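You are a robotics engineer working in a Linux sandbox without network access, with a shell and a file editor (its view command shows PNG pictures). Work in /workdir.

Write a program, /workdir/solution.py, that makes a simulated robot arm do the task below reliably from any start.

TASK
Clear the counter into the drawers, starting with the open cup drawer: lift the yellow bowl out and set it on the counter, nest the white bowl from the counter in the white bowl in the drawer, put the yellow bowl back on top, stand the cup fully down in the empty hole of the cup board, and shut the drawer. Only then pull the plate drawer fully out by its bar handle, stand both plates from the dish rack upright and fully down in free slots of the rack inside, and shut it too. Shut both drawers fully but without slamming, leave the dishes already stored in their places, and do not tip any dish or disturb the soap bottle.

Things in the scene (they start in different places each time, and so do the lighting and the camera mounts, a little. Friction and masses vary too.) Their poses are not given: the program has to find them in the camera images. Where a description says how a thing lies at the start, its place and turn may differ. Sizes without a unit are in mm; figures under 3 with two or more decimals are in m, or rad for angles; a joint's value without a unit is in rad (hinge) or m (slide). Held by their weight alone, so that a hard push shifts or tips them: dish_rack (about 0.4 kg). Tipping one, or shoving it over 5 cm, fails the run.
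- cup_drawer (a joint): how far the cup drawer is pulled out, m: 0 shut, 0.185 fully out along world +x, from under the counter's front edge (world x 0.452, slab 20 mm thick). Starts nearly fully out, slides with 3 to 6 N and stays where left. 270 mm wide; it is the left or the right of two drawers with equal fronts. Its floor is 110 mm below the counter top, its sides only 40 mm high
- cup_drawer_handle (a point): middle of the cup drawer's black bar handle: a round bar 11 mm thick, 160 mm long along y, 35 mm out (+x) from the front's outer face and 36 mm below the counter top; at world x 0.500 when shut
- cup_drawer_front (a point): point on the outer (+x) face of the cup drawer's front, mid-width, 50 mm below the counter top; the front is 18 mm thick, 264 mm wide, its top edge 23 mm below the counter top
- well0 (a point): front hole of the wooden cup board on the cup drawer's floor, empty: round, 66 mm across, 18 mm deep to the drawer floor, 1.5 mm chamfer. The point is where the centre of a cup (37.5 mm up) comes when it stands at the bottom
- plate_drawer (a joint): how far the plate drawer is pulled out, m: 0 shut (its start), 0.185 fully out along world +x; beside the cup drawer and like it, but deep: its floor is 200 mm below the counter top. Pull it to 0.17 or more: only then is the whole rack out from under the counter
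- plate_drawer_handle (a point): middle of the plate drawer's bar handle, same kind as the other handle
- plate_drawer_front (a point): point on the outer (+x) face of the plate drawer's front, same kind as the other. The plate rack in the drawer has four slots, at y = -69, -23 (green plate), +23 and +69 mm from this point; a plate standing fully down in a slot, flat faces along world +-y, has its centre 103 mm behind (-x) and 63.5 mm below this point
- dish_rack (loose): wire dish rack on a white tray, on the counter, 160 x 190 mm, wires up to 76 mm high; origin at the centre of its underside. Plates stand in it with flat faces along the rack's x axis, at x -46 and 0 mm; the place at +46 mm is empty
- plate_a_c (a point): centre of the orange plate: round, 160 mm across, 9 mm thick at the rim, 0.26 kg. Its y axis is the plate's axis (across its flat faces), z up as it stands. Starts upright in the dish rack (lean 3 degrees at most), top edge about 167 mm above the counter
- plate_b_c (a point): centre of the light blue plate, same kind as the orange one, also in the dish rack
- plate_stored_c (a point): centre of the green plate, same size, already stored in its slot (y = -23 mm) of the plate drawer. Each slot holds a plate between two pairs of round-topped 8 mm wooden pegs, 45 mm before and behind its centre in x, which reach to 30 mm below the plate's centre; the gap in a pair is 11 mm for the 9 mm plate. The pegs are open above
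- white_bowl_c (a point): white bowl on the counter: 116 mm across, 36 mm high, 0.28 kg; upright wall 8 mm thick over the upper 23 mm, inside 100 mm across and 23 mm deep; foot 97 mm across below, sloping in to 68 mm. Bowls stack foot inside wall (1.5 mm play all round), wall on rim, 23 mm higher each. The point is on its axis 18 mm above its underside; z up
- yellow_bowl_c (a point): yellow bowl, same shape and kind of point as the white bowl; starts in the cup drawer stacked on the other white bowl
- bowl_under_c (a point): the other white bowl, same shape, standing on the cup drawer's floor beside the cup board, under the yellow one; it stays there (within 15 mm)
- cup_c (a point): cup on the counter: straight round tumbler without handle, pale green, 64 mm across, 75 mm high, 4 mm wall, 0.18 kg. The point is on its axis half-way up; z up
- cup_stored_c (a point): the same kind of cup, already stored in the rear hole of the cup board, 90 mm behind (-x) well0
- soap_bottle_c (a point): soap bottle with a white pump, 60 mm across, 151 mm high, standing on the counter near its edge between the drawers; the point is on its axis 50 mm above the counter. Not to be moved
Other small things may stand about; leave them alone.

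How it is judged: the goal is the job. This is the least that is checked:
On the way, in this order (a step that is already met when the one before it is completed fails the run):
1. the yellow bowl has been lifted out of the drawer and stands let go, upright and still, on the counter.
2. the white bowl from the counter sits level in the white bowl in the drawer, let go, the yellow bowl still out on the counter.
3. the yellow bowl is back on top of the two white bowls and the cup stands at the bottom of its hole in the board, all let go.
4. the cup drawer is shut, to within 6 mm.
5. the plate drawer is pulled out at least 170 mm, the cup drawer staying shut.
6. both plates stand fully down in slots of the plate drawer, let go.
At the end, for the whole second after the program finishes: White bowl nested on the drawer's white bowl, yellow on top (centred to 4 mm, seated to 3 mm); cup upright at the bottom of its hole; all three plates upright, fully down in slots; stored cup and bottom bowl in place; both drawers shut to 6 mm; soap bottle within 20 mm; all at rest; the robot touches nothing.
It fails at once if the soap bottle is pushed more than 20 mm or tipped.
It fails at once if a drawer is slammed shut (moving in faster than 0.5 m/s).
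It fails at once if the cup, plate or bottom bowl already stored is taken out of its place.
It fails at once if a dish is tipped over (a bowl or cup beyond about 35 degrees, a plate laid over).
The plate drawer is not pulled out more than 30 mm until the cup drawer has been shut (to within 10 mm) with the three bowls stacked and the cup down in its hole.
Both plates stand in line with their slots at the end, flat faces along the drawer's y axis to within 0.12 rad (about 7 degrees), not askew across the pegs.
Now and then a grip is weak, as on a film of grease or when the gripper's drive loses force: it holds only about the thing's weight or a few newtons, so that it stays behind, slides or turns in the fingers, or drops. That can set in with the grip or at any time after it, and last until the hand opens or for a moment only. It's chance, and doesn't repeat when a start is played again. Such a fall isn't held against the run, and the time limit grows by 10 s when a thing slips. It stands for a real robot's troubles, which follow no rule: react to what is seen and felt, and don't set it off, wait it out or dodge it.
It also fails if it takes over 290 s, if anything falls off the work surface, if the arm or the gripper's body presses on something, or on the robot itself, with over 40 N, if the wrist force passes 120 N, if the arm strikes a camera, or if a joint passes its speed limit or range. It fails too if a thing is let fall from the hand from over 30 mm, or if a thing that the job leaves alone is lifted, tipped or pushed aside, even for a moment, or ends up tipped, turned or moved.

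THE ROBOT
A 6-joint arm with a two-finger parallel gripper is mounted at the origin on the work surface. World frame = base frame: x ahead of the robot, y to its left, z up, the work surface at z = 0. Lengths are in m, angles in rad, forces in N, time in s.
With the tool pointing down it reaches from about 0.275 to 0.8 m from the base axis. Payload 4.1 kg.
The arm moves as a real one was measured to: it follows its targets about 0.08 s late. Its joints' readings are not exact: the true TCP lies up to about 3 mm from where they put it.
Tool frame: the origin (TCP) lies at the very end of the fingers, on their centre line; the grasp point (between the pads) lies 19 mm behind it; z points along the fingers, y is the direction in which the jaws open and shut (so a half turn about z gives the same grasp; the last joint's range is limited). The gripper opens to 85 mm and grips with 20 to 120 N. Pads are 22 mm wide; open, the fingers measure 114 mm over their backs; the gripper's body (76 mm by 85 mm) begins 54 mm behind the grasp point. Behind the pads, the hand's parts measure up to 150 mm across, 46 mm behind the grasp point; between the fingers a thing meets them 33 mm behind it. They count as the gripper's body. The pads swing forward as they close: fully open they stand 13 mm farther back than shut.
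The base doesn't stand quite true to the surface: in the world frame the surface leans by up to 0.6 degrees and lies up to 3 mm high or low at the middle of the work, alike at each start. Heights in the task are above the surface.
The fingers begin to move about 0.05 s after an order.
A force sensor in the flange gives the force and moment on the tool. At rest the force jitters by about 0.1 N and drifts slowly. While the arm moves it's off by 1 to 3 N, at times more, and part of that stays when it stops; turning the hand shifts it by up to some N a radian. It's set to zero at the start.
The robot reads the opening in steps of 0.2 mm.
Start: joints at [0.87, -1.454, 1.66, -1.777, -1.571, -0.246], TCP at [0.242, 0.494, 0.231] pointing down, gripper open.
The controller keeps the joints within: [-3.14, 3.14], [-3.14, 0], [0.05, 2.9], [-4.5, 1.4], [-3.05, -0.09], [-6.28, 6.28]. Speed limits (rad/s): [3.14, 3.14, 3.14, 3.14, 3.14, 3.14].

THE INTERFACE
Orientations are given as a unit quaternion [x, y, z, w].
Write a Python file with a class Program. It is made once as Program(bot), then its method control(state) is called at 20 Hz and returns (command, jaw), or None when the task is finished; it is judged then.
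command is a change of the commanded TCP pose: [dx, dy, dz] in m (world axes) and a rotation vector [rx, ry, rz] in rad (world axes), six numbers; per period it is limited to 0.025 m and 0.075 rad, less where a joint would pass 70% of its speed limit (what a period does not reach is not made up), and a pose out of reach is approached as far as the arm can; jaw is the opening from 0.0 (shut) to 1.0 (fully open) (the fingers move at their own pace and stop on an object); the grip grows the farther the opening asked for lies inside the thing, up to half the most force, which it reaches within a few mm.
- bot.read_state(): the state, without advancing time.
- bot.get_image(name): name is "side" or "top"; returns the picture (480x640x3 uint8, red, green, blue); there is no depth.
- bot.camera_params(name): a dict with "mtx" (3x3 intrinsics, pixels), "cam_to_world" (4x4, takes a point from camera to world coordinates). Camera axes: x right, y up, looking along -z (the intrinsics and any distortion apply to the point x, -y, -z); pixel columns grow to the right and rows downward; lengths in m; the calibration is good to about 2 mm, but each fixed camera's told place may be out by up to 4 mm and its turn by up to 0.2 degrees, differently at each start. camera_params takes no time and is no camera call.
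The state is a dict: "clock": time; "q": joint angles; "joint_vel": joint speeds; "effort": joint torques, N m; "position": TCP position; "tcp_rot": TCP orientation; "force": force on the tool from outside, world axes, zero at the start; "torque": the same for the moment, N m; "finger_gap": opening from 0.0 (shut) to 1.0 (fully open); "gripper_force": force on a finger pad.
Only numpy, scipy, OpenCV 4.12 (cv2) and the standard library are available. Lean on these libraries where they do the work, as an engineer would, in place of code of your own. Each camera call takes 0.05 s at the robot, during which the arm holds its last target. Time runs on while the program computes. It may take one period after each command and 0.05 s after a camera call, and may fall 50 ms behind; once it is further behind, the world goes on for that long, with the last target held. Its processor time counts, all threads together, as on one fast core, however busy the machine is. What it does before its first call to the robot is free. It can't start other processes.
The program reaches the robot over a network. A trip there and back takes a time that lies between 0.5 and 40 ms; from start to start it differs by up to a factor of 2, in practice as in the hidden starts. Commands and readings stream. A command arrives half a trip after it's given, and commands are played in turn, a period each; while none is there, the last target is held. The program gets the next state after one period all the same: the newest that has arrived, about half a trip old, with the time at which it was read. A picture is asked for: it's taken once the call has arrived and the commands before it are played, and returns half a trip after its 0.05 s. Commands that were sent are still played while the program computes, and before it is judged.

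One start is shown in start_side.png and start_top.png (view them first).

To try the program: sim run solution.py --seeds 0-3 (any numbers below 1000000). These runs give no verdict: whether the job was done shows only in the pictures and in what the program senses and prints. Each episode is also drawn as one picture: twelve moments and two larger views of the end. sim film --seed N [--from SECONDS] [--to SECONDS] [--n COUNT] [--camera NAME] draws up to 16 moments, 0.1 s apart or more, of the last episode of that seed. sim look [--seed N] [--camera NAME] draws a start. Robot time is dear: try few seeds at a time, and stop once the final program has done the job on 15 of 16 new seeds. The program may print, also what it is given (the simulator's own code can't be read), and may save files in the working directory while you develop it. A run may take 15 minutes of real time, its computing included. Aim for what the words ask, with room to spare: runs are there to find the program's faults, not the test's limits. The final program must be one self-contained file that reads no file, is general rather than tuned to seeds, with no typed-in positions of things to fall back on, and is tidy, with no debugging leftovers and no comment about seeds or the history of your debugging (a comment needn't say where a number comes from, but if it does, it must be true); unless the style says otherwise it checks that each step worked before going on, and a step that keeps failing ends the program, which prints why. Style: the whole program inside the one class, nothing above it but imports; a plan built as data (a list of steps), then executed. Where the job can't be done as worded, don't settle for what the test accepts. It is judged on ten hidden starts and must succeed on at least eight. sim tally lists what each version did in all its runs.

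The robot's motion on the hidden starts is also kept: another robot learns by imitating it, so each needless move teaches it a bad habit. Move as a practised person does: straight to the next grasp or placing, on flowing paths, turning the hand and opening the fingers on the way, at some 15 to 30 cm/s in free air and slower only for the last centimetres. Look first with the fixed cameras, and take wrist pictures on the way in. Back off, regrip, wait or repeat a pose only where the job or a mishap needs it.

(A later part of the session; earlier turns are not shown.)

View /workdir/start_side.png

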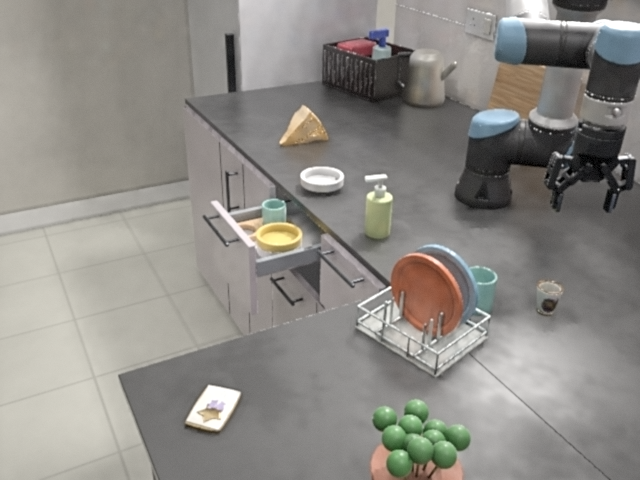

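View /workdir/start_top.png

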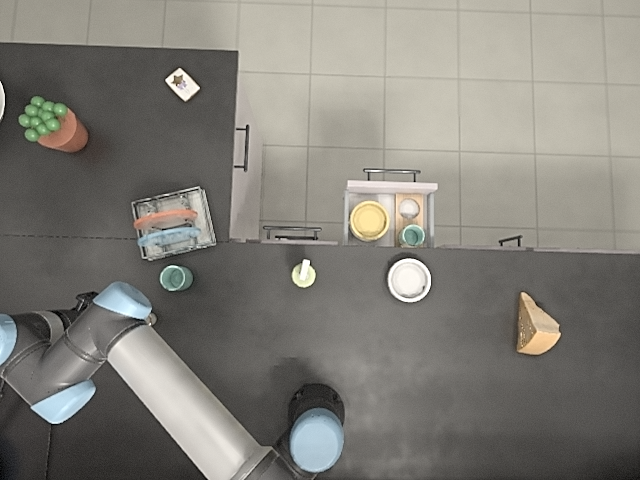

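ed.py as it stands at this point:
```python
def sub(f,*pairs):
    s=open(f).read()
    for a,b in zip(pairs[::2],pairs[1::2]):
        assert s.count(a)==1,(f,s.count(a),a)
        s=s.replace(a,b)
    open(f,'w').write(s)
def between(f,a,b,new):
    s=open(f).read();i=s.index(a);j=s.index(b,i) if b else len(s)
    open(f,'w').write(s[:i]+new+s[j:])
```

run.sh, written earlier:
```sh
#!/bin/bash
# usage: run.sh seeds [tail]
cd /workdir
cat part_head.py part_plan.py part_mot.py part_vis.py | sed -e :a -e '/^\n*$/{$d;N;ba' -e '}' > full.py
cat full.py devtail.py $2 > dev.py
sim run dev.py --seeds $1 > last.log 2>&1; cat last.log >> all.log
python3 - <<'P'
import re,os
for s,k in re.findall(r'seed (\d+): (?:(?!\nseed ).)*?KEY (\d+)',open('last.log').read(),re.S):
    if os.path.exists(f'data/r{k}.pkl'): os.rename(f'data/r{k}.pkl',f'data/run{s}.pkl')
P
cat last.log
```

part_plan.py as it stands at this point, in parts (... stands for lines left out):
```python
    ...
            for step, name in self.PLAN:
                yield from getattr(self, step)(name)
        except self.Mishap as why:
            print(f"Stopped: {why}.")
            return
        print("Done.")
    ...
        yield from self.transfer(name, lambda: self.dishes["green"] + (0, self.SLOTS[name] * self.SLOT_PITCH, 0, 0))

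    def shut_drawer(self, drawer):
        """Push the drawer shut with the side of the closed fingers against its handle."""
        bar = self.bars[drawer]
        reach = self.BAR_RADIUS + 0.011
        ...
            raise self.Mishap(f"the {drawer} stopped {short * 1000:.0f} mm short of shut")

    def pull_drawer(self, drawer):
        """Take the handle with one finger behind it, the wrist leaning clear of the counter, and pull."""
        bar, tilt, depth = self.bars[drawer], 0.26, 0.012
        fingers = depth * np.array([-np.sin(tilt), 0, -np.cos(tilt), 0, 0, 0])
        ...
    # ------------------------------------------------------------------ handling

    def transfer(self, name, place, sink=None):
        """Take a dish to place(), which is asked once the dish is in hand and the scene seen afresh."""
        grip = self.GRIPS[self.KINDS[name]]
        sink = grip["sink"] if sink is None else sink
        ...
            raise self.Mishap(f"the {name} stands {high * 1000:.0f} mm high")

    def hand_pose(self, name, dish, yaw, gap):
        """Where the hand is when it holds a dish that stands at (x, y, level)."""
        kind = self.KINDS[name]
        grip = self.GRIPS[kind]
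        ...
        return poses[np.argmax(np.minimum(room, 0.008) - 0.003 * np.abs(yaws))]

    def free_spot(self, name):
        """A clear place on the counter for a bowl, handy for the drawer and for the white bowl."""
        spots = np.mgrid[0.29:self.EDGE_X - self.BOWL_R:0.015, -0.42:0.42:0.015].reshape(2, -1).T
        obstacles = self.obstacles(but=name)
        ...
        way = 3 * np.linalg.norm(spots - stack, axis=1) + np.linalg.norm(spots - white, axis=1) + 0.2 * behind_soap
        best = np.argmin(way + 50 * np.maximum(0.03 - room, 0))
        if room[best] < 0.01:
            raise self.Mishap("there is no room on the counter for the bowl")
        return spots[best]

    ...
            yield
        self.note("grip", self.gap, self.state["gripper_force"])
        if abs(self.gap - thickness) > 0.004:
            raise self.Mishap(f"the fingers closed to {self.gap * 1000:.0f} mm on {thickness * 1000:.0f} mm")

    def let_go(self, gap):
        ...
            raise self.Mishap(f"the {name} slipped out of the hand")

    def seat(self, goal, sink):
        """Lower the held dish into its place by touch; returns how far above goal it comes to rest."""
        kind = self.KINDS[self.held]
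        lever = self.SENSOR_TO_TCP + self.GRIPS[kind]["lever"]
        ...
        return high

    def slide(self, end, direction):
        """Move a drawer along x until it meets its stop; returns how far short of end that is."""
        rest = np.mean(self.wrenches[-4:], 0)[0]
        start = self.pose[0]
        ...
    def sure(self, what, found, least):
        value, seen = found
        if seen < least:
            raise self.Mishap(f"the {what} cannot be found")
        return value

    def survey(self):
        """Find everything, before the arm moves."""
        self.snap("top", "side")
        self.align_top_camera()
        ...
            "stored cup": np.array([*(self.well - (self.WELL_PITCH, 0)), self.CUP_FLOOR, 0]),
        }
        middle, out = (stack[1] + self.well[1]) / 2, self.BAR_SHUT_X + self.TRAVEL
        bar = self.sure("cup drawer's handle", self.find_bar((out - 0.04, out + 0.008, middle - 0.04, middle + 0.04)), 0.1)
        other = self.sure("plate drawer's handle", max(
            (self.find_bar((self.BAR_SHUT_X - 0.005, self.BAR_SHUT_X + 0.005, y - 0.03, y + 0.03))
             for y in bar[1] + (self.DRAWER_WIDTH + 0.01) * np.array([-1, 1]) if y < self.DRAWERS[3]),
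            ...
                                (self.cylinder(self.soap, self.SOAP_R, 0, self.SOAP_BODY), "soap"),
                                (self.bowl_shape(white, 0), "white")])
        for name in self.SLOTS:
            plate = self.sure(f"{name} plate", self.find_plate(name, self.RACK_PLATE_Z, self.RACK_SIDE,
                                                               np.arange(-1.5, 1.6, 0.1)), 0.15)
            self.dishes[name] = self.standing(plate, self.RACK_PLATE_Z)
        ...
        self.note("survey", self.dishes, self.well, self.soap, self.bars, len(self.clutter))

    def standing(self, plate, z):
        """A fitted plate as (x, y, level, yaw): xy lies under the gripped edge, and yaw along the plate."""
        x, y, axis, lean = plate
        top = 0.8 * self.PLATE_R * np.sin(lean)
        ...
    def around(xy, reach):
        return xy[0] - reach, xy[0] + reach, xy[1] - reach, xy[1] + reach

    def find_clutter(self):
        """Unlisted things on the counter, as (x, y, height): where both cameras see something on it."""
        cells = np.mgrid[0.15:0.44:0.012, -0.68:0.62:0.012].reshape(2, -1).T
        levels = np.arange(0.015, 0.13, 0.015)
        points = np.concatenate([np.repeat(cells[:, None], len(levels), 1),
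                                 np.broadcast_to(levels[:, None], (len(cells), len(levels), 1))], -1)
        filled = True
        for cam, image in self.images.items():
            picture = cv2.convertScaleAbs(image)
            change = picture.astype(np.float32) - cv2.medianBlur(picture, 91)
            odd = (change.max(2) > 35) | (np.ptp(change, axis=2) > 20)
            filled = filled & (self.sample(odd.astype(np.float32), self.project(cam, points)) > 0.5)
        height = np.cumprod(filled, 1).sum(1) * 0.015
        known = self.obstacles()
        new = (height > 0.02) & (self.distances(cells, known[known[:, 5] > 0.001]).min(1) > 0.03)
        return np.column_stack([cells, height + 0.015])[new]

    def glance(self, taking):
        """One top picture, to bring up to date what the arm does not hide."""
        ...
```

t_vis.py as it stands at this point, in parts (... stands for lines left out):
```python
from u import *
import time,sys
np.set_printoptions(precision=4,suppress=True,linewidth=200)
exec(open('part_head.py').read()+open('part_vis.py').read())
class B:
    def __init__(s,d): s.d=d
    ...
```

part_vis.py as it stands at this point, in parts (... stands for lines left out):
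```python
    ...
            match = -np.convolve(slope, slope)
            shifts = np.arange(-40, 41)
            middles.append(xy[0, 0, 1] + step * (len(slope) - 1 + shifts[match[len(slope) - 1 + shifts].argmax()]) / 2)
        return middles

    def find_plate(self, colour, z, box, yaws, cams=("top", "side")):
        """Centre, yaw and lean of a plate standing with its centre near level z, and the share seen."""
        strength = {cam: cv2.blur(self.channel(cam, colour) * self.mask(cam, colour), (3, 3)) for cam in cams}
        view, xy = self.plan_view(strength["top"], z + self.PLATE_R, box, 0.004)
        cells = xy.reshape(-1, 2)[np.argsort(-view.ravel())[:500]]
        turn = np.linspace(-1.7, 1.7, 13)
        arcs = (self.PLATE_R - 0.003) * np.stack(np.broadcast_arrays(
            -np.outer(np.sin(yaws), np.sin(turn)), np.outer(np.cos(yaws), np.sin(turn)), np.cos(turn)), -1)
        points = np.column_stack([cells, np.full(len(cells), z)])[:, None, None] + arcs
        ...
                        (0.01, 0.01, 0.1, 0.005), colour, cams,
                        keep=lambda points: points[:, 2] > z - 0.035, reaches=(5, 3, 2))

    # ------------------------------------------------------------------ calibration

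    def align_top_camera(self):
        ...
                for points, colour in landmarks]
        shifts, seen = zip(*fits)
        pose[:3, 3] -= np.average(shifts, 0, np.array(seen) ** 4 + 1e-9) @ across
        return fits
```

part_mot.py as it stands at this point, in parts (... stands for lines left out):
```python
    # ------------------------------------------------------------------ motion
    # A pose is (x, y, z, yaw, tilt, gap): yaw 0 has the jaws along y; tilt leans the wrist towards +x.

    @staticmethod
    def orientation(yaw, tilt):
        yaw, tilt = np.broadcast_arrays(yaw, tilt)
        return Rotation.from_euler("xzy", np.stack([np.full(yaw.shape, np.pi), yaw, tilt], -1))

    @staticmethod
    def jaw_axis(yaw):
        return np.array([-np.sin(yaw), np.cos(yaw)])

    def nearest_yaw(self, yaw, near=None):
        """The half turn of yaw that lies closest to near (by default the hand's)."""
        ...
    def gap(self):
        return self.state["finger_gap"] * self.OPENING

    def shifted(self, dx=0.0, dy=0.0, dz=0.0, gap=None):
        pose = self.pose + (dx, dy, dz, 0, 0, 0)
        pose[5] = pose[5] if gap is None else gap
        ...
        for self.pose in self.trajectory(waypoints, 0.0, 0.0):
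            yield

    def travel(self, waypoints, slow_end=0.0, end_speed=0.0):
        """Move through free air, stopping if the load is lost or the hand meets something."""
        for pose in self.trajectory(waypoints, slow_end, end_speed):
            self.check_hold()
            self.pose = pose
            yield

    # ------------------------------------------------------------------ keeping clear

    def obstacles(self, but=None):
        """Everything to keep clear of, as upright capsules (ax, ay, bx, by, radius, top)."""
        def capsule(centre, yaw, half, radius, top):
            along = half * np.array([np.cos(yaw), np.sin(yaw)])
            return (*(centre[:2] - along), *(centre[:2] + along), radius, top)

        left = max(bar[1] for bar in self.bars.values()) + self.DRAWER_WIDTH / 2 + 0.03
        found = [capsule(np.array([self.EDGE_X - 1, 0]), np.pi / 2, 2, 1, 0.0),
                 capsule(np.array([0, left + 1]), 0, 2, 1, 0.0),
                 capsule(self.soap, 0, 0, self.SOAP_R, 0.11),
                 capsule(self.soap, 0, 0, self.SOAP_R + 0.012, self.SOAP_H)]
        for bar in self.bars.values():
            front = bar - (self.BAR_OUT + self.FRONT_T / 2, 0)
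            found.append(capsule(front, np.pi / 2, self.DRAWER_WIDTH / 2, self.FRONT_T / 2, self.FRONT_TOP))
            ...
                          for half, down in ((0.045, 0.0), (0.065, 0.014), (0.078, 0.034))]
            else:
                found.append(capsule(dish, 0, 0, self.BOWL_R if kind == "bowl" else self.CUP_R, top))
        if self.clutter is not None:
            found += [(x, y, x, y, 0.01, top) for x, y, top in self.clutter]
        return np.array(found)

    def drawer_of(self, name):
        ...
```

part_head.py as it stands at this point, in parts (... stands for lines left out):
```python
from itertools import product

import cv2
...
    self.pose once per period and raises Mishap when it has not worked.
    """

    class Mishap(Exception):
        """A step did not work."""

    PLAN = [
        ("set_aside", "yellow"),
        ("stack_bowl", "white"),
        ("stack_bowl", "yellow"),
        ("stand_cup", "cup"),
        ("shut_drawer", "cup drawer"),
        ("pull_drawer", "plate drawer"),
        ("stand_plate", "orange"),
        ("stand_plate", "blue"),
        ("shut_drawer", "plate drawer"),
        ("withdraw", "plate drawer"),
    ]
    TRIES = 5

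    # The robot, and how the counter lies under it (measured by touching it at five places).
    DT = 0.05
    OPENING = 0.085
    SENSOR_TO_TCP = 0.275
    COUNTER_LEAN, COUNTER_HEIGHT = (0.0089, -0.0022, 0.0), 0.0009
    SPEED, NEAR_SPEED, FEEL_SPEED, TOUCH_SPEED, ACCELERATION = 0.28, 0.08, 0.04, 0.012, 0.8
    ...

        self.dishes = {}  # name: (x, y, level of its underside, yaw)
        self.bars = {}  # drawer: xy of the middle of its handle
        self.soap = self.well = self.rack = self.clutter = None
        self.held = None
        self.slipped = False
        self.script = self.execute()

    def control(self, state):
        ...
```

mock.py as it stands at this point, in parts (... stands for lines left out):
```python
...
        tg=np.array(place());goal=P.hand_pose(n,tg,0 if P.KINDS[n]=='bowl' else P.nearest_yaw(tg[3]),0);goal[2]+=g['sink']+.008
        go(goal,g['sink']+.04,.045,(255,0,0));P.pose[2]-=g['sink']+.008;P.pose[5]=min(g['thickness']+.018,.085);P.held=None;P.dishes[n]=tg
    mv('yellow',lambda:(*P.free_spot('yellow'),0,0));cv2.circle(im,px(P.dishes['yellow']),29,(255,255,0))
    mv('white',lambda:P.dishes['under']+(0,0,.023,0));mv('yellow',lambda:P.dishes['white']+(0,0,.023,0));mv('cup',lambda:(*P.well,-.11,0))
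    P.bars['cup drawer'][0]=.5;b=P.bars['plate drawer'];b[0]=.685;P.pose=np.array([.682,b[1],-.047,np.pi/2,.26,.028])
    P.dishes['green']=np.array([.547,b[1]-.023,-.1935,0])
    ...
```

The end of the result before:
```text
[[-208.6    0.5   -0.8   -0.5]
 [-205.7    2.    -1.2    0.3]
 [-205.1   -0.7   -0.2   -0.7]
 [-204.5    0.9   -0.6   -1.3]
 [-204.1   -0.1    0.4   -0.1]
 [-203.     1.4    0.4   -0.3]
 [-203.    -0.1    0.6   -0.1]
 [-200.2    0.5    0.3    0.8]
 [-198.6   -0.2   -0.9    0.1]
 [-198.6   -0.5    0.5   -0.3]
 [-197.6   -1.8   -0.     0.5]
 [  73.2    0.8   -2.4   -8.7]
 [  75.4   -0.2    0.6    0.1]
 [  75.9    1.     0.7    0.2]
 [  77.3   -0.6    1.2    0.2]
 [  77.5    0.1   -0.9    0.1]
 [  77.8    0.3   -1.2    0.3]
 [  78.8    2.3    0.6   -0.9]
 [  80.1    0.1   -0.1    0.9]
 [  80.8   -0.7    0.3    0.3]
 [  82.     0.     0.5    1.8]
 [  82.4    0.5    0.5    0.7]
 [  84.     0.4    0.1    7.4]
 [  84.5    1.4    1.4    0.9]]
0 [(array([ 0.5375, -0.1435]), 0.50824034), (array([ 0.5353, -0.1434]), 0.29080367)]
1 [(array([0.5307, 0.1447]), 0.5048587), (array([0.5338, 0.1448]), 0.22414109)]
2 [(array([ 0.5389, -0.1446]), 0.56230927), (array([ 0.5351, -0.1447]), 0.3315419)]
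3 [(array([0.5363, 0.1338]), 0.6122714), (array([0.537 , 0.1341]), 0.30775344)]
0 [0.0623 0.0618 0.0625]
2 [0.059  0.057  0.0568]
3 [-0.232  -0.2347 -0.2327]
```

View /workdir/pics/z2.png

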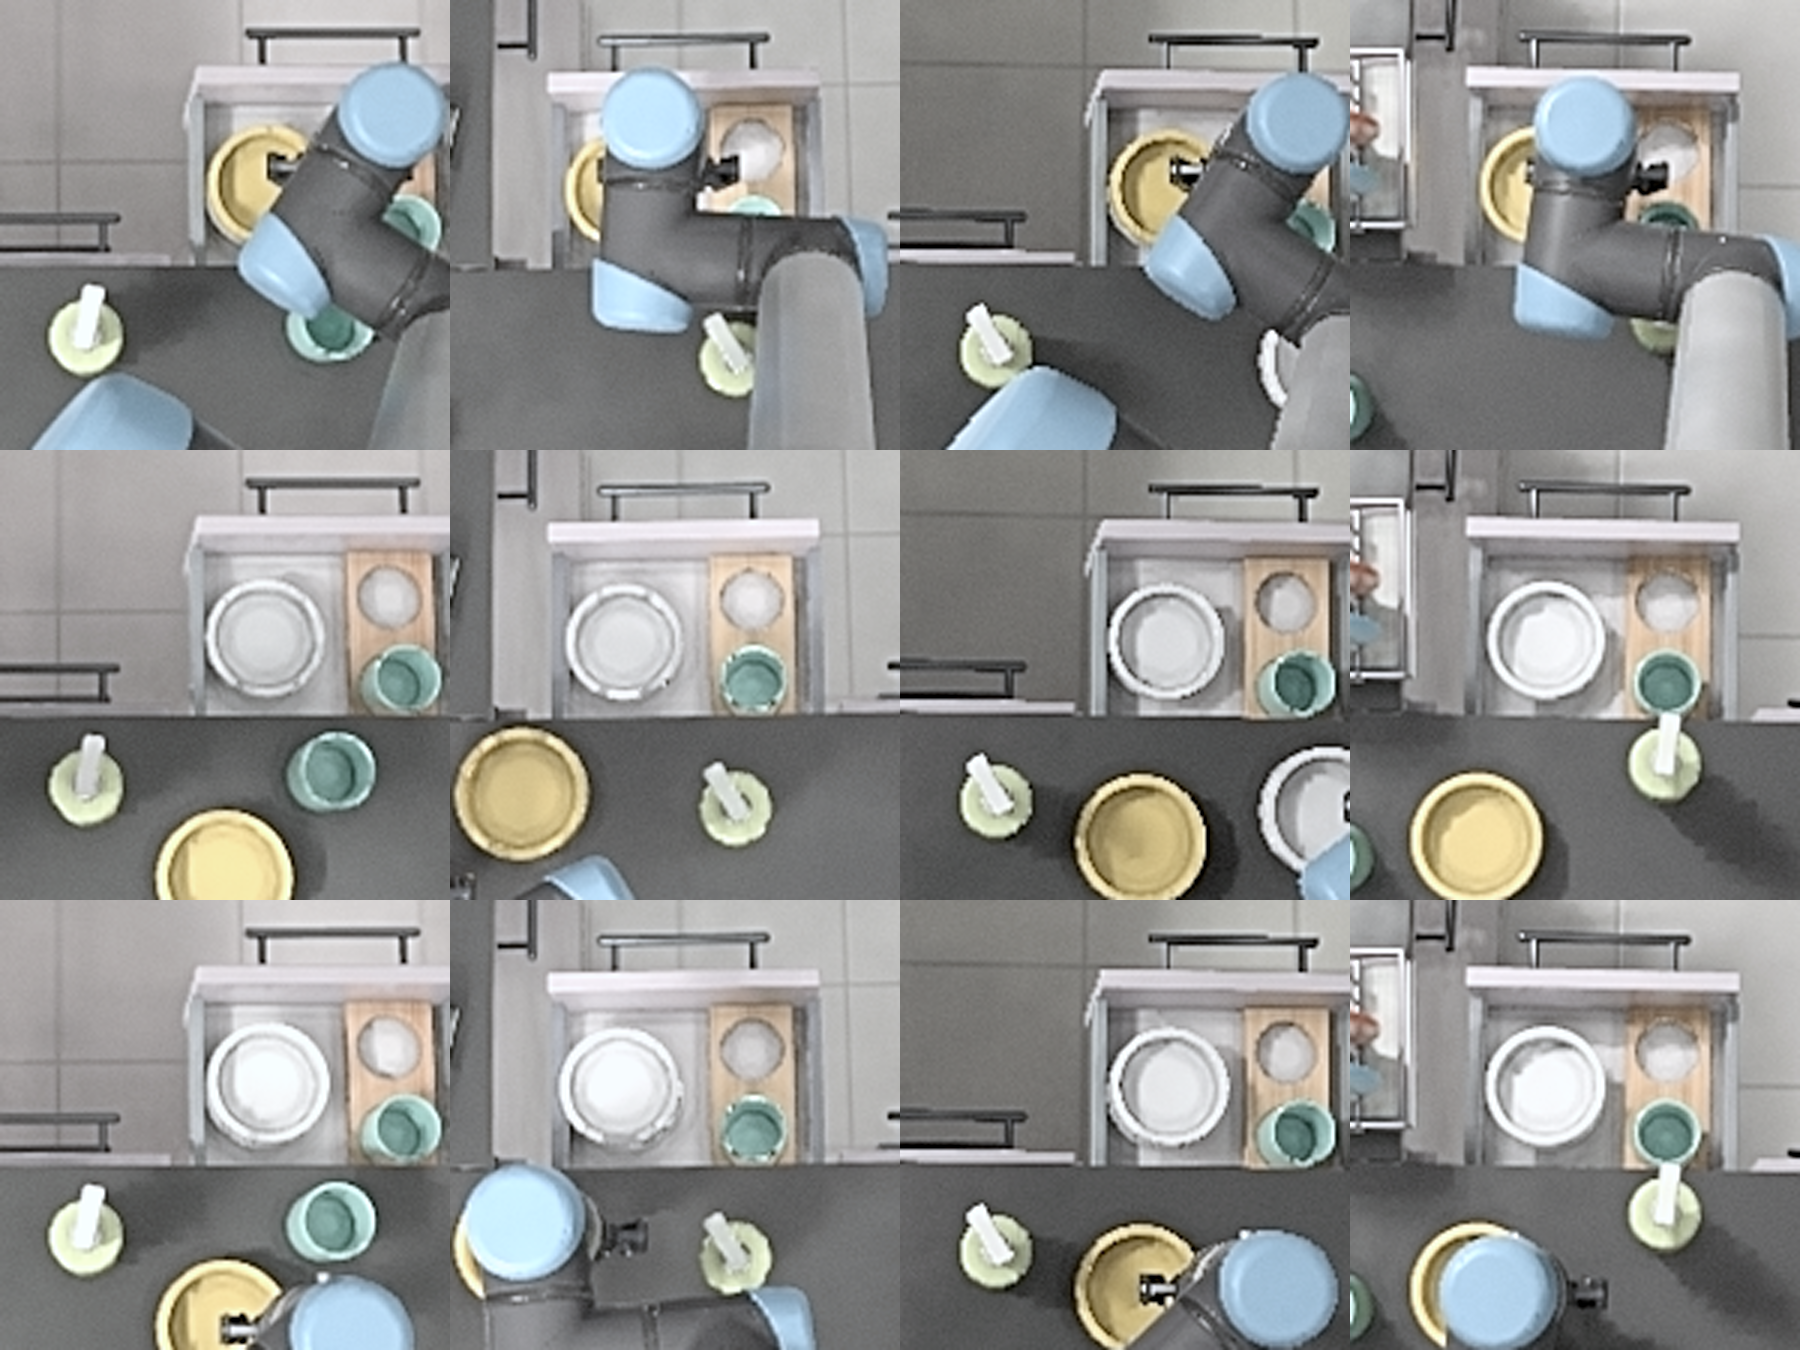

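```bash
cd /workdir; cat > part_plan.py <<'E'
    # ------------------------------------------------------------------ the plan

    def execute(self):
        """Work through the plan; after a mishap, look again and take up the step concerned."""
        index, mishaps = 0, Counter()
        try:
            self.survey()
            while index < len(self.PLAN):
                step, name = self.PLAN[index]
                try:
                    yield from getattr(self, step)(name)
                    index += 1
                except self.Mishap as mishap:
                    name, why = mishap.args
                    print(f"{self.state['clock']:.1f} s: {name}: {why}.")
                    while self.PLAN[index][1] != name:
                        index -= 1
                    mishaps[index] += 1
                    if mishaps[index] >= self.TRIES:
                        raise self.Failure(f"{' '.join(self.PLAN[index])} keeps failing: {why}")
                    if (yield from self.recover(*self.PLAN[index])):
                        index += 1
        except self.Failure as why:
            print(f"Stopped: {why}.")
            return
        print("Done.")

    def set_aside(self, name):
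        yield from self.transfer(name, lambda: np.array([*self.free_spot(name), 0, 0]), 0.0)

    def put_away(self, name):
        yield from self.transfer(name, lambda: self.home_of(name), self.GRIPS[self.KINDS[name]]["sink"])

    def shut(self, drawer):
        """Push the drawer shut with the side of the closed fingers against its handle."""
        bar = self.bars[drawer]
        reach = self.BAR_RADIUS + 0.011
        y = np.clip(self.pose[1], bar[1] - 0.03, bar[1] + 0.03)
        ready = np.array([bar[0] + reach + 0.035, y, self.BAR_Z - 0.014, self.nearest_yaw(0), 0, 0])
        path = self.route(ready, rise=0.0, drop=0.03) + [ready - (0.028, 0, 0, 0, 0, 0)]
        yield from self.reach(drawer, path, slow_end=0.01, end_speed=self.FEEL_SPEED)
        short = yield from self.slide(self.BAR_SHUT_X + reach, -1)
        bar[0] = self.BAR_SHUT_X + max(short, 0)
        if short > 0.004:
            yield from self.follow([self.shifted(dx=0.02)])
            raise self.Mishap(drawer, f"it stopped {short * 1000:.0f} mm short of shut")

    def pull(self, drawer):
        """Take the handle with one finger behind it, the wrist leaning clear of the counter, and pull."""
        bar, tilt, depth = self.bars[drawer], 0.26, 0.012
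        fingers = np.array([-np.sin(tilt), 0, -np.cos(tilt), 0, 0, 0])
        grasp = np.array([*bar, self.BAR_Z, self.nearest_yaw(np.pi / 2), tilt, 0.028]) + depth * fingers
        path = self.route(grasp - 0.06 * fingers, rise=0.0, drop=0.0, first=self.shifted(dx=0.025, dz=0.04))
        yield from self.reach(drawer, path + [grasp], slow_end=0.025)
        yield from self.grip(drawer, 2 * self.BAR_RADIUS)
        out = self.BAR_SHUT_X + self.TRAVEL
        short = yield from self.slide(out + depth * fingers[0], +1)
        bar[0] = out - max(short, 0)
        yield from self.let_go(0.028)
        if abs(short) > 0.006:
            raise self.Mishap(drawer, "its end stop was not felt where it should be")

    def withdraw(self, _):
        yield from self.follow([self.shifted(dx=0.03, dz=0.01), self.shifted(dx=0.05, dz=0.08)])
        yield from self.wait(0.2)

    def home_of(self, name):
        """Where a dish belongs, as (x, y, level, yaw)."""
        if self.KINDS[name] == "plate":
            return self.dishes["green"] + (0, self.SLOTS[name] * self.SLOT_PITCH, 0, 0)
        if name == "cup":
            return self.dishes["stored cup"] + (self.WELL_PITCH, 0, 0, 0)
        return self.dishes[self.BELOW[name]] + (0, 0, self.BOWL_STEP, 0)

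    # ------------------------------------------------------------------ handling

    def transfer(self, name, place, sink):
        """Take a dish to place(), which is asked once the dish is in hand and the scene seen afresh."""
        kind = self.KINDS[name]
        grip = self.GRIPS[kind]
        grasp = self.choose_grasp(name)
        yield from self.reach(name, self.route(grasp, rise=0.0, drop=grip["depth"] + 0.035), slow_end=grip["depth"])
        yield from self.grip(name, grip["thickness"])
        self.glance(name)
        self.held = name
        self.tilts.pop(name, None)

        target = place()
        goal = self.hand_pose(name, target, 0.0 if kind == "bowl" else self.nearest_yaw(target[3]), 0.0)
        goal[0] += self.aim(name)
        hover = goal + (0, 0, max(sink + 0.008, 0.018), 0, 0, 0)
        rise = grip["sink"] + 0.04
        for _ in range(self.TRIES):
            arrived = yield from self.travel(self.route(hover, rise, drop=0.045), 0.02, self.FEEL_SPEED)
            if arrived or np.linalg.norm(self.pose[:2] - goal[:2]) < 0.005:
                break
            rise = 0.07
        else:
            raise self.Failure(f"the way with the {name} is blocked")
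        high = yield from self.seat(goal, sink)
        moved = self.position - goal[:3]
        self.dishes[name] = target + (*moved[:2], 0, 0)
        yield from self.let_go(min(grip["thickness"] + 0.018, grip["opening"]))
        self.note("placed", name, high, moved[:2], grasp[:2], goal[:2])
        if abs(high) > 0.004:
            raise self.Mishap(name, f"it came to rest {high * 1000:+.0f} mm from its depth")
        if kind == "plate":
            self.dishes["green"][1] += moved[1]

    def aim(self, name):
        return 0.003 if name == "cup" else 0.0

    def hand_pose(self, name, dish, yaw, gap):
        """Where the hand is when it holds a dish that stands at (x, y, level)."""
        kind = self.KINDS[name]
        grip = self.GRIPS[kind]
        side = -self.BOWL_WALL_R * self.jaw_axis(yaw) if kind == "bowl" else np.zeros(2)
        z = dish[2] + grip["height"] - grip["depth"] + side @ self.tilts.get(name, np.zeros(2))
        return np.array([*(dish[:2] + side), z, yaw, 0.0, gap])

    def choose_grasp(self, name):
        """The grasp with room for the hand that needs the least turning, or that rights a tilted dish."""
        dish, kind = self.dishes[name], self.KINDS[name]
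        opening = self.GRIPS[kind]["opening"]
        if kind == "plate":
            return self.hand_pose(name, dish, self.nearest_yaw(dish[3]), opening)
        yaws = np.arange(-12, 13) * np.pi / 12
        poses = np.array([self.hand_pose(name, dish, yaw, opening) for yaw in yaws])
        uphill = -self.tilts.get(name, np.zeros(2)) @ self.jaw_axis(yaws)
        merit = np.minimum(self.room(poses, self.obstacles(but=name)), 0.008) - 0.003 * np.abs(yaws)
        return poses[np.argmax(merit + 0.06 * (uphill if kind == "bowl" else np.abs(uphill)))]

    def free_spot(self, name):
        """A clear place on the counter for a bowl, handy for the drawer and for the white bowl."""
        spots = np.mgrid[0.29:self.EDGE_X - self.BOWL_R:0.015, -0.42:0.42:0.015].reshape(2, -1).T
        obstacles = self.obstacles(but=name)
        hands = np.array([self.hand_pose(name, np.append(spot, 0), 0.0, 0.034) for spot in spots])
        standing = obstacles[obstacles[:, 5] > 0.001]
        room = np.minimum(self.distances(spots, standing).min(1) - self.BOWL_R, self.room(hands, obstacles))
        white = self.dishes["white"][:2]
        room = np.minimum(room, np.linalg.norm(spots - white + (0, 0.07), axis=1) - self.BOWL_R - 0.03)
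        stack = self.dishes["under"][:2]
        behind_soap = (spots[:, 1] - self.soap[1]) * (stack[1] - self.soap[1]) < 0
        way = 3 * np.linalg.norm(spots - stack, axis=1) + np.linalg.norm(spots - white, axis=1) + 0.2 * behind_soap
        best = np.argmin(way + 50 * np.maximum(0.03 - room, 0))
        if room[best] < 0.01:
            raise self.Failure("there is no room on the counter for the bowl")
        return spots[best]

    def grip(self, name, thickness):
        """Close the fingers and check what they hold; a grip that feels weak is taken anew."""
        for _ in range(3):
            self.pose = self.shifted(gap=0.0)
            for _ in range(16):
                before = self.gap
                yield
                if abs(self.gap - before) < 0.0005 and self.gap < thickness + 0.004:
                    break
            self.note("grip", name, self.gap, self.state["gripper_force"])
            if abs(self.gap - thickness) > 0.004:
                raise self.Mishap(name, f"the fingers closed to {self.gap * 1000:.0f} mm")
            if self.state["gripper_force"] > self.FIRM:
                return
            yield from self.let_go(thickness + 0.018)
        raise self.Mishap(name, "the grip stays weak")

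    def let_go(self, gap):
        self.pose = self.shifted(gap=gap)
        self.held = None
        for _ in range(12):
            yield
            if self.gap > gap - 0.008:
                break

    def check_hold(self):
        if self.held and self.gap < self.GRIPS[self.KINDS[self.held]]["thickness"] - 0.005:
            name, self.held = self.held, None
            raise self.Mishap(name, "it slipped out of the hand")

    def seat(self, goal, sink):
        """Lower the held dish into its place by touch; returns how far above goal it comes to rest."""
        kind = self.KINDS[self.held]
        lever = self.SENSOR_TO_TCP + self.GRIPS[kind]["lever"]
        axis = np.append(self.BOWL_WALL_R * self.jaw_axis(goal[3]) if kind == "bowl" else (0, 0), 0)
        free = self.wrench(3)
        for attempt in range(self.SEAT_TRIES):
            high = yield from self.lower(goal[2], sink, free, axis, lever)
            if high < 0.004 or not sink or attempt == self.SEAT_TRIES - 1:
                return high
            pressed = self.wrench(4)
            yield from self.follow([self.shifted(dz=self.position[2] - self.pose[2] + 0.0015)])
            yield from self.wait(0.3)
            free = self.wrench(3)
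            force, moment = np.split(pressed - free, 2)
            moment = moment - np.cross(axis, force)
            caught = np.array([-moment[1], moment[0]]) - lever * force[:2]
            self.note("stall", high, caught / force[2], force, self.position[:2] - goal[:2])
            if kind == "plate":
                step = (0, goal[1] - self.pose[1] + 0.004 * (attempt // 2 + 1) * (-1) ** attempt)
            else:
                step = -0.0025 * caught / np.linalg.norm(caught)
            yield from self.follow([self.shifted(*step)])

    def lower(self, level, sink, free, axis, lever):
        """Go down towards level, giving way sideways, until the dish is down or gets no further."""
        heights = []
        for _ in range(round(8 / self.DT)):
            self.check_hold()
            force, moment = np.split(self.wrench(1) - free, 2)
            moment = moment - np.cross(axis, force)
            high, lead = self.position[2] - level, self.position[2] - self.pose[2]
            touching = force[2] > 4
            heights.append(high if touching else np.inf)
            if touching and (high < 0.002 or not sink) or high < -0.008:
                self.pose = self.shifted(dz=0.7 * lead)
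                break
            if len(heights) > 6 and max(heights[-6:]) - high < 0.0004:
                break
            sideways = np.array([-moment[1], moment[0]]) / lever
            size = np.linalg.norm(sideways) + 1e-9
            guided = sink and not (self.held == "cup" and high > sink - 0.003)
            give = sideways / size * np.clip(0.00009 * (size - 0.4), 0, 0.0008 if guided else 0)
            if touching:
                dz = np.clip(0.00002 * (force[2] - 12), -0.0003, 0.0006) + max(lead - 0.0015, 0)
            else:
                dz = -self.DT * np.clip(4 * (self.pose[2] - level), self.TOUCH_SPEED, self.FEEL_SPEED)
            self.pose = self.shifted(*give, dz)
            yield
        return high

    def slide(self, end, direction):
        """Move a drawer along x until it meets its stop; returns how far short of end that is."""
        free, start = self.wrench(4)[0], self.pose[0]
        while True:
            left = direction * (end - self.position[0])
            resistance = -direction * (self.wrench(1)[0] - free)
            if resistance > (13 if left < 0.006 else 35) or left < -0.012:
                self.pose = self.shifted(dx=0.7 * (self.position[0] - self.pose[0]))
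                self.note("slide", left)
                return left
            ahead = direction * (end - self.pose[0])
            speed = min(0.18, self.FEEL_SPEED + 3 * abs(self.pose[0] - start), max(4 * ahead, self.TOUCH_SPEED))
            self.pose = self.shifted(dx=direction * speed * self.DT)
            yield

    def note(self, *a):
        pass

    # ------------------------------------------------------------------ after a mishap

    def recover(self, step, name):
        """Free the hand, clear the view and find the thing again; returns whether the step is done after all."""
        if self.gap > 0.003 and self.pose[5] == 0:
            yield from self.let_go(min(self.gap + 0.018, self.OPENING))
        views = [np.array([0.45 * np.cos(turn), 0.45 * np.sin(turn), 0.22, self.pose[3], 0, self.pose[5]])
                 for turn in (1.1, -0.95)]
        view = min(views, key=lambda pose: np.linalg.norm(pose[:2] - self.pose[:2]))
        yield from self.travel(self.route(view, rise=0.06, drop=0.0))
        yield from self.wait(0.2)
        self.snap("top", "side")

        if name in self.bars:
            bar = self.bars[name]
            found = self.find_bar((self.BAR_SHUT_X - 0.005, self.BAR_SHUT_X + self.TRAVEL + 0.005, bar[1] - 0.01, bar[1] + 0.01))
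            bar[0] = self.sure(f"{name}'s handle", found, 0.1)[0]
            return bar[0] > self.BAR_SHUT_X + self.TRAVEL - 0.005 if step == "pull" else bar[0] < self.BAR_SHUT_X + 0.003
        if self.KINDS[name] == "plate":
            self.refind_plate(name)
        else:
            self.follow_cup_drawer()
            self.refind_round(name)
        self.note("refound", name, self.dishes[name], self.tilts.get(name))
        if name in self.tilts:
            return False
        return self.dishes[name][2] == 0 if step == "set_aside" else self.is_home(name)

    def is_home(self, name):
        if self.KINDS[name] == "plate":
            off = self.dishes[name] - self.dishes["green"]
            return abs(off[2]) < 0.005 and abs(np.sin(off[3])) < 0.06 and \
                abs((off[1] / self.SLOT_PITCH + 0.5) % 1 - 0.5) * self.SLOT_PITCH < 0.007
        off = self.dishes[name] - self.home_of(name)
        return np.linalg.norm(off[:2]) < 0.005 and abs(off[2]) < 0.005

    def refind_round(self, name):
        raise self.Failure("todo")

    def refind_plate(self, name):
        raise self.Failure("todo")

    # ------------------------------------------------------------------ the scene

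    def sure(self, what, found, least):
        value, clearness = found
        if clearness < least:
            raise self.Failure(f"the {what} cannot be found")
        return value

    def survey(self):
        """Find everything, before the arm moves."""
        self.snap("top", "side")
        self.align_top_camera()
        lower = self.CUP_FLOOR + self.BOWL_STEP
        stack = self.sure("yellow bowl", self.find_bowl("yellow", lower, self.DRAWERS), 0.2)
        white = self.sure("white bowl", self.find_bowl("white", 0.0, self.COUNTER), 0.3)
        cup = self.sure("cup", self.find_cup(0.0, self.COUNTER), 0.2)
        stored = self.sure("stored cup", self.find_cup(self.CUP_FLOOR, self.DRAWERS), 0.15)
        self.soap = self.sure("soap bottle", self.find_soap(self.COUNTER), 0.1)
        self.dishes = {
            "yellow": np.array([*stack, lower, 0]),
            "under": np.array([*stack, self.CUP_FLOOR, 0]),
            "white": np.array([*white, 0, 0]),
            "cup": np.array([*cup, 0, 0]),
            "stored cup": np.array([*stored, self.CUP_FLOOR, 0]),
        }

        middle, out = (stack[1] + stored[1]) / 2, self.BAR_SHUT_X + self.TRAVEL
        found = self.find_bar((out - 0.04, out + 0.008, middle - 0.03, middle + 0.03))
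        bar = self.sure("cup drawer's handle", found, 0.1)
        found = max((self.find_bar((self.BAR_SHUT_X - 0.005, self.BAR_SHUT_X + 0.005, y - 0.03, y + 0.03))
                     for y in bar[1] + (self.DRAWER_WIDTH + 0.01) * np.array([-1, 1]) if y < self.DRAWERS[3]),
                    key=lambda result: result[1])
        other = self.sure("plate drawer's handle", found, 0.1)
        self.bars = {"cup drawer": bar, "plate drawer": np.array([self.BAR_SHUT_X, other[1]])}

        self.align_side_camera([(self.cup_shape(cup, 0), "cup"), (self.bowl_shape(stack, lower), "yellow"),
                                (self.cylinder(self.soap, self.SOAP_R, 0, self.SOAP_BODY), "soap"),
                                (self.bowl_shape(white, 0), "white")])
        for name in self.SLOTS:
            plate = self.sure(f"{name} plate", self.find_plate(name, self.RACK_PLATE_Z, self.RACK_SIDE), 0.15)
            self.dishes[name] = self.standing(plate, self.RACK_PLATE_Z)
        self.rack = max((self.dishes[name] for name in self.SLOTS), key=lambda plate: plate[0]).copy()
        self.clutter = self.find_clutter()

    def glance(self, gripped):
        """With a dish just gripped, take a top picture: check what was put away and see where this one goes."""
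        self.snap("top")
        if self.KINDS[gripped] == "plate":
            self.follow_plate_drawer()
        elif not self.hand_eye_known:
            self.align_with_hand(gripped)
        elif self.pose[0] < self.EDGE_X:
            self.follow_cup_drawer()
            self.check_stack(gripped)

    def follow_cup_drawer(self):
        """The drawer may have crept: find its stored cup again and take the rest along."""
        stored = self.dishes["stored cup"]
        xy, clearness = self.find_rim("cup", stored[:2], stored[2], 0.02)
        self.note("stored", xy - stored[:2], clearness)
        if clearness > 0.35:
            creep = xy[0] - stored[0]
            for place in [self.bars["cup drawer"]] + [dish for dish in self.dishes.values() if dish[2] < 0]:
                place[0] += creep

    def check_stack(self, gripped):
        """Find the top bowl of the stack again, and check that it sits centred on the one below."""
        name = {"white": "under", "yellow": "white", "cup": "yellow"}[gripped]
        bowl = self.dishes[name]
        if bowl[2] >= 0:
            return
        xy, clearness = self.find_rim("bowl", bowl[:2], bowl[2], 0.015)
        self.note("stack", name, xy - bowl[:2], clearness)
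        if clearness > 0.3:
            if name != "under" and np.linalg.norm(xy - self.dishes[self.BELOW[name]][:2]) > 0.007:
                raise self.Mishap(name, "it sits off centre")
            bowl[:2] = xy

    def follow_plate_drawer(self):
        """Check that the drawer is out, and place its slots from its front."""
        bar = self.bars["plate drawer"]
        if "green" not in self.dishes:
            xy, contrast = self.find_bar((self.BAR_SHUT_X, bar[0] + 0.01, bar[1] - 0.02, bar[1] + 0.02))
            if contrast < 0.1 or xy[0] < self.BAR_SHUT_X + self.TRAVEL - 0.01:
                raise self.Mishap("plate drawer", "it is not seen fully out")
            bar[1] = self.find_middle(xy)
            self.dishes["green"] = np.array([bar[0] - self.BAR_OUT - self.SLOT_BEHIND, bar[1] - self.SLOT_PITCH / 2,
                                             self.SLOT_PLATE_Z - self.PLATE_R, 0])

    def standing(self, plate, z):
        """A fitted plate as (x, y, level, yaw): xy lies under the gripped edge, and yaw along the plate."""
        x, y, axis, lean = plate
        top = 0.8 * self.PLATE_R * np.sin(lean)
        return np.array([x + top * np.cos(axis), y + top * np.sin(axis), z - self.PLATE_R, axis - np.pi / 2])

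E
python3 - <<'E'
from ed import *
sub('part_vis.py','        return middles\n','        return np.median(middles)\n',
'def find_plate(self, colour, z, box, yaws, cams=("top", "side")):','def find_plate(self, colour, z, box, cams=("top", "side")):',
'        turn = np.linspace(-1.7, 1.7, 13)\n','        turn, yaws = np.linspace(-1.7, 1.7, 13), np.linspace(-np.pi / 2, np.pi / 2, 32, endpoint=False)\n',
'        return fits\n','''
    def align_with_hand(self, name):
        """A gripped bowl is centred on the jaws: shift the cameras, and all they saw, to agree with that."""
        self.hand_eye_known = True
        centre = self.position[:2] + self.BOWL_WALL_R * self.jaw_axis(self.pose[3])
        xy, clearness = self.find_rim("bowl", centre, self.dishes[name][2], 0.012)
        self.note("handeye", xy - centre, clearness)
        if clearness > 0.15 and abs(self.pose[3]) < 0.3:
            error = (xy - centre) @ self.jaw_axis(self.pose[3])
            cameras = [pose[:3, 3] for _, pose in self.cams.values()]
            for place in (*cameras, *self.dishes.values(), *self.bars.values(), self.soap, self.rack, *self.clutter):
                place[1] -= error
''',
'    # ------------------------------------------------------------------ calibration','''    def find_clutter(self):
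        """Unlisted things on the counter, as (x, y, height): where both cameras see something on it."""
        levels = np.arange(0.015, 0.13, 0.015)
        cells = np.mgrid[0.15:0.44:0.012, -0.68:0.62:0.012].reshape(2, -1).T
        points = np.column_stack([cells, np.zeros(len(cells))])[:, None] + np.outer(levels, (0, 0, 1))
        filled = True
        for cam, image in self.images.items():
            picture = cv2.convertScaleAbs(image)
            change = picture.astype(np.float32) - cv2.medianBlur(picture, 91)
            odd = (change.max(2) > 35) | (np.ptp(change, axis=2) > 20)
            filled = filled & (self.sample(odd.astype(np.float32), self.project(cam, points)) > 0.5)
        height = np.cumprod(filled, 1).sum(1) * levels[0]
        known = self.obstacles()
        new = (height > 0.02) & (self.distances(cells, known[known[:, 5] > 0.001]).min(1) > 0.03)
        return np.column_stack([cells, height + levels[0]])[new]

    # ------------------------------------------------------------------ calibration''',
'    def blob(','''    @staticmethod
    def around(xy, reach):
        return xy[0] - reach, xy[0] + reach, xy[1] - reach, xy[1] + reach

    def blob(''')
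between('part_head.py','    class Mishap','    # The robot,','''    class Mishap(Exception):
        """A step did not work, but may be tried again: (thing concerned, why)."""

    class Failure(Exception):
        """The job cannot be carried on."""

    PLAN = [
        ("set_aside", "yellow"),
        ("put_away", "white"),
        ("put_away", "yellow"),
        ("put_away", "cup"),
        ("shut", "cup drawer"),
        ("pull", "plate drawer"),
        ("put_away", "orange"),
        ("put_away", "blue"),
        ("shut", "plate drawer"),
        ("withdraw", "hand"),
    ]
    TRIES, SEAT_TRIES = 5, 7

''')
sub('part_head.py','from itertools','from collections import Counter\nfrom itertools','    SENSOR_TO_TCP','    FIRM = 25  # N on a pad\n    SENSOR_TO_TCP',
'    SLOTS = {','    BELOW = {"white": "under", "yellow": "white"}\n    SLOTS = {',
'''        self.soap = self.well = self.rack = self.clutter = None
        self.held = None
        self.slipped = False
''','''        self.tilts = {}  # name: slope of the rim along x and y, for a dish left askew
        self.soap = self.rack = self.held = None
        self.clutter = np.empty((0, 3))
        self.hand_eye_known = False
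''')
sub('part_mot.py','''        if self.clutter is not None:
            found += [(x, y, x, y, 0.01, top) for x, y, top in self.clutter]
        return np.array(found)''','''        return np.array(found + [(x, y, x, y, 0.01, top) for x, y, top in self.clutter])''',
'    def shifted(','''    def wrench(self, count):
        """Mean force and moment over the last readings."""
        return np.mean(self.wrenches[-count:], 0)

    def shifted(''')
between('part_mot.py','    def travel(','    # ---','''    def travel(self, waypoints, slow_end=0.0, end_speed=0.0):
        """Move through free air; on meeting something, draw back a little and return False."""
        past = [self.pose]
        for pose in self.trajectory(waypoints, slow_end, end_speed):
            self.check_hold()
            if len(past) > 8 and np.linalg.norm(self.wrenches[-1][:3] - self.wrenches[-4][:3]) > self.BUMP:
                self.note("bump", self.pose, self.wrenches[-1] - self.wrenches[-4])
                for self.pose in past[:-8:-2]:
                    yield
                yield from self.wait(0.35)
                return False
            self.pose = pose
            past.append(pose)
            yield
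        return True

    def reach(self, name, waypoints, slow_end, end_speed=0.0):
        if not (yield from self.travel(waypoints, slow_end, end_speed)):
            raise self.Mishap(name, "the hand met something on the way to it")

''')
sub('part_head.py','    FIRM = 25  # N on a pad\n','    FIRM, BUMP = 25, 12  # N: on a pad in a sound grip; sudden rise at the wrist that stops a free move\n')
sub('mock.py','(*P.well,-.11,0)',"P.home_of('cup')")
E
time ./run.sh 1,4,5,6,7,8
```

```text
seed 1: ran (57.33 s, 0.29 s of it while the program computed)
  peaks (forces smoothed over 0.04 s; joint_speed as a share of its limit): {'wrist_N': 28.88, 'joint_speed': 0.3}
  printed:
    KEY 3139363
    3.62 grip yellow 0.007 57.8071
    3.62 handeye [-0.0001  0.0055] 0.2446
    6.38 placed yellow 0.0001 [ 0.0001 -0.0001] [0.534  0.0908] [0.38  0.171]
    8.18 grip white 0.0072 57.9916
    8.18 stored [ 0.0008 -0.0005] 0.3269
    8.18 stack under [-0.0001  0.0033] 0.5666
    11.65 placed white -0.0008 [ 0.     -0.0001] [0.2952 0.3053] [0.534  0.0887]
    13.60 grip yellow 0.007 57.8997
    13.60 stored [ 0.0009 -0.0002] 0.2578
    13.60 stack white [-0.0001  0.0002] 0.511
    16.37 placed yellow -0.0003 [-0.     -0.0001] [0.3801 0.1709] [0.5339 0.0888]
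    19.17 grip cup 0.062 64.4899
    19.17 stored [0.0008 0.0003] 0.426
    19.17 stack yellow [0.0001 0.0002] 0.5438
    22.38 stall 0.0177 [0.0244 0.0014] [ 1.8737  0.2527 10.1842] [-0.0001  0.    ]
    23.33 stall 0.018 [-0.0299  0.0212] [-1.1072  0.9318 15.6153] [-0.0026 -0.0001]
    24.48 placed cup 0.0003 [-0.0003 -0.0014] [ 0.3858 -0.2328] [0.5833 0.0147]
    28.03 slide -0.0007
    30.83 grip plate drawer 0.0089 61.5475
    32.93 slide -0.0006
    36.93 grip orange 0.008 58.8209
    42.50 placed orange 0.0001 [ 0.0003 -0.0024] [0.5043 0.4126] [ 0.547  -0.1744]
    46.30 grip blue 0.008 58.8971
    51.47 placed blue 0.0 [0.0001 0.    ] [0.5488 0.402 ] [ 0.547  -0.1308]
    55.07 slide -0.0004
    Done.
seed 4: ran (24.7 s, 0.28 s of it while the program computed)
  peaks (forces smoothed over 0.04 s; joint_speed as a share of its limit): {'wrist_N': 12.29, 'joint_speed': 0.25}
  printed:
    KEY 3145932
    4.45 grip yellow 0.007 57.8884
    4.45 handeye [-0.0002 -0.0002] 0.2516
    7.37 placed yellow 0.0001 [ 0.     -0.0001] [ 0.5362 -0.1972] [ 0.32  -0.174]
    9.27 grip white 0.007 57.283
    9.27 stored [-0.0001  0.    ] 0.3935
    9.27 stack under [0.     0.0001] 0.5599
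    12.38 placed white -0.0004 [-0.0001  0.    ] [ 0.3352 -0.3519] [ 0.5361 -0.1969]
    14.47 grip yellow 0.007 57.8109
    14.47 stored [-0.  0.] 0.3765
    14.47 stack white [ 0.     -0.0002] 0.5669
    17.44 placed yellow -0.0002 [-0.     -0.0001] [ 0.32   -0.1741] [ 0.536 -0.197]
    21.14 grip cup 0.0629 63.3399
    21.14 stored [ 0.0003 -0.    ] 0.3918
    21.14 stack yellow [ 0.0004 -0.0002] 0.4581
    21.6 s: cup: it slipped out of the hand.
    23.26 stored [0. 0.] 0.3925
    Stopped: todo.
seed 5: ran (59.0 s, 0.27 s of it while the program computed)
  peaks (forces smoothed over 0.04 s; joint_speed as a share of its limit): {'wrist_N': 28.19, 'joint_speed': 0.36}
  printed:
    KEY 3228287
    3.64 grip yellow 0.0072 57.8346
    3.64 handeye [0.0006 0.    ] 0.2721
    6.91 placed yellow 0.0 [ 0.     -0.0001] [0.5326 0.0845] [0.29  0.066]
    9.86 grip white 0.007 58.0993
    9.86 stored [0.     0.0002] 0.5525
    9.86 stack under [-0.     -0.0002] 0.6246
    13.93 placed white -0.0004 [-0.0001 -0.    ] [ 0.332 -0.396] [0.5326 0.0842]
    16.32 grip yellow 0.007 57.8629
    16.32 stored [0.     0.0002] 0.5544
    16.32 stack white [ 0.0005 -0.0003] 0.625
    19.58 placed yellow -0.0002 [ 0.     -0.0001] [0.29   0.0659] [0.533  0.0839]
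    21.88 grip cup 0.0618 64.9863
    21.88 stored [-0.0001  0.0003] 0.4931
    21.88 stack yellow [0.0013 0.0001] 0.5686
    25.00 stall 0.0175 [0.0336 0.0078] [ 1.2378  0.3565 11.5734] [-0.0001  0.    ]
    26.00 stall 0.0168 [-0.0345 -0.0018] [ 2.4688 -0.9597  8.0222] [-0.0026 -0.0005]
    27.10 placed cup 0.0006 [-0.     -0.0004] [0.3795 0.2044] [0.5831 0.0123]
    30.65 slide -0.0007
    33.45 grip plate drawer 0.0089 61.5504
    35.55 slide -0.0006
    39.25 grip orange 0.008 59.1235
    44.52 placed orange -0.0001 [-0.0002 -0.0005] [0.5771 0.3347] [ 0.547  -0.1767]
    48.12 grip blue 0.008 58.7973
    53.13 placed blue -0.0005 [ 0.0001 -0.    ] [0.5325 0.3254] [ 0.547  -0.1312]
    56.73 slide -0.0004
    Done.
seed 6: ran (11.77 s, 0.28 s of it while the program computed)
  peaks (forces smoothed over 0.04 s; joint_speed as a share of its limit): {'wrist_N': 11.5, 'joint_speed': 0.21}
  printed:
    KEY 3508818
    3.60 grip yellow 0.0068 57.6136
    3.60 handeye [ 0.0005 -0.0038] 0.1405
    6.32 placed yellow 0.0001 [ 0.0001 -0.    ] [0.5357 0.0889] [0.38  0.141]
    8.32 grip white 0.0067 55.7428
    8.32 stored [0.     0.0003] 0.2746
    8.32 stack under [ 0.0001 -0.0026] 0.5477
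    8.7 s: white: it slipped out of the hand.
    10.33 stored [-0.      0.0001] 0.2755
    Stopped: todo.
seed 7: ran (59.06 s, 0.28 s of it while the program computed)
  peaks (forces smoothed over 0.04 s; joint_speed as a share of its limit): {'wrist_N': 28.31, 'joint_speed': 0.38}
  printed:
    KEY 3111923
    3.64 grip yellow 0.0068 56.7659
    3.64 handeye [ 0.0015 -0.0031] 0.2623
    6.76 placed yellow -0.0 [-0. -0.] [0.5372 0.0828] [ 0.38  -0.144]
    9.51 grip white 0.007 58.5785
    9.51 stored [-0.  0.] 0.5827
    9.51 stack under [ 0.0008 -0.0024] 0.6414
    12.62 placed white -0.0004 [-0.0001 -0.    ] [0.3851 0.2399] [0.538  0.0834]
    14.93 grip yellow 0.0068 57.1572
    14.93 stored [0.0003 0.    ] 0.5774
    14.93 stack white [ 0.0016 -0.0002] 0.6286
    18.04 placed yellow 0.0003 [-0.0003  0.0001] [ 0.38  -0.144] [0.5397 0.0831]
    21.39 grip cup 0.0628 63.7677
    21.39 stored [0. 0.] 0.5758
    21.39 stack yellow [ 0.0021 -0.0002] 0.6083
    25.16 stall 0.0175 [0.0354 0.0057] [ 0.9922 -0.1524 10.5634] [-0.0001  0.    ]
    26.16 stall 0.0169 [-0.032   0.0013] [ 1.0576  0.5889 13.9676] [-0.0026 -0.0004]
    27.31 placed cup 0.0001 [-0.     -0.0005] [ 0.349  -0.3997] [0.5853 0.0141]
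    30.86 slide -0.0007
    33.66 grip plate drawer 0.0089 61.5458
    35.76 slide -0.0006
    39.46 grip orange 0.008 59.1316
    44.58 placed orange 0.0016 [-0.0002  0.0001] [0.5708 0.3366] [ 0.547  -0.1765]
    48.23 grip blue 0.008 59.0387
    53.19 placed blue 0.0011 [-0.0002  0.    ] [0.5249 0.3357] [ 0.547  -0.1304]
    56.79 slide -0.0004
    Done.
seed 8: ran (49.84 s, 0.28 s of it while the program computed)
  peaks (forces smoothed over 0.04 s; joint_speed as a share of its limit): {'wrist_N': 27.71, 'joint_speed': 0.29}
  printed:
    KEY 3448798
    3.61 grip yellow 0.007 57.8219
    3.61 handeye [-0.0006 -0.0024] 0.2408
    6.62 placed yellow 0.0001 [ 0.0001 -0.0001] [0.5318 0.0889] [0.29  0.111]
    8.43 grip white 0.0068 56.9233
    8.43 stored [-0.     -0.0001] 0.4672
    8.43 stack under [ 0.     -0.0018] 0.612
    11.49 placed white -0.0004 [-0.0001 -0.    ] [0.3781 0.2439] [0.5318 0.0895]
    13.69 grip yellow 0.007 57.7584
    13.69 stored [ 0.     -0.0001] 0.4604
    13.69 stack white [-0.0003 -0.0004] 0.5965
    16.76 placed yellow -0.0003 [-0.     -0.0001] [0.2901 0.1109] [0.5314 0.0891]
    19.61 grip cup 0.0618 65.9748
    19.61 stored [0.0004 0.0002] 0.3645
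    19.61 stack yellow [-0.0002 -0.0002] 0.5061
    22.88 stall 0.0176 [ 0.0195 -0.0149] [ 2.5121  0.1225 10.7959] [-0.0001  0.    ]
    23.82 stall 0.0179 [-0.0268  0.0174] [ 0.7731  0.7268 14.3584] [-0.0021  0.0015]
    25.02 placed cup 0.0 [0.0003 0.0001] [ 0.3792 -0.2467] [0.5814 0.0194]
    28.57 slide -0.0007
    31.43 grip plate drawer 0.0089 61.5501
    33.52 slide -0.0006
    37.27 grip orange 0.008 59.2565
    42.29 placed orange 0.0019 [ 0.0005 -0.0015] [0.5636 0.3497] [ 0.547  -0.1747]
    45.94 grip blue 0.008 58.7731
    46.4 s: blue: it slipped out of the hand.
    Stopped: todo.
seed 1 drawn, picture: /workdir/pics/film_40_1.png
seed 4 drawn, picture: /workdir/pics/film_40_4.png
seed 5 drawn, picture: /workdir/pics/film_40_5.png
seed 6 drawn, picture: /workdir/pics/film_40_6.png
seed 7 drawn, picture: /workdir/pics/film_40_7.png
seed 8 drawn, picture: /workdir/pics/film_40_8.png
6 run

real	2m29.650s
user	0m0.052s
sys	0m0.007s
```

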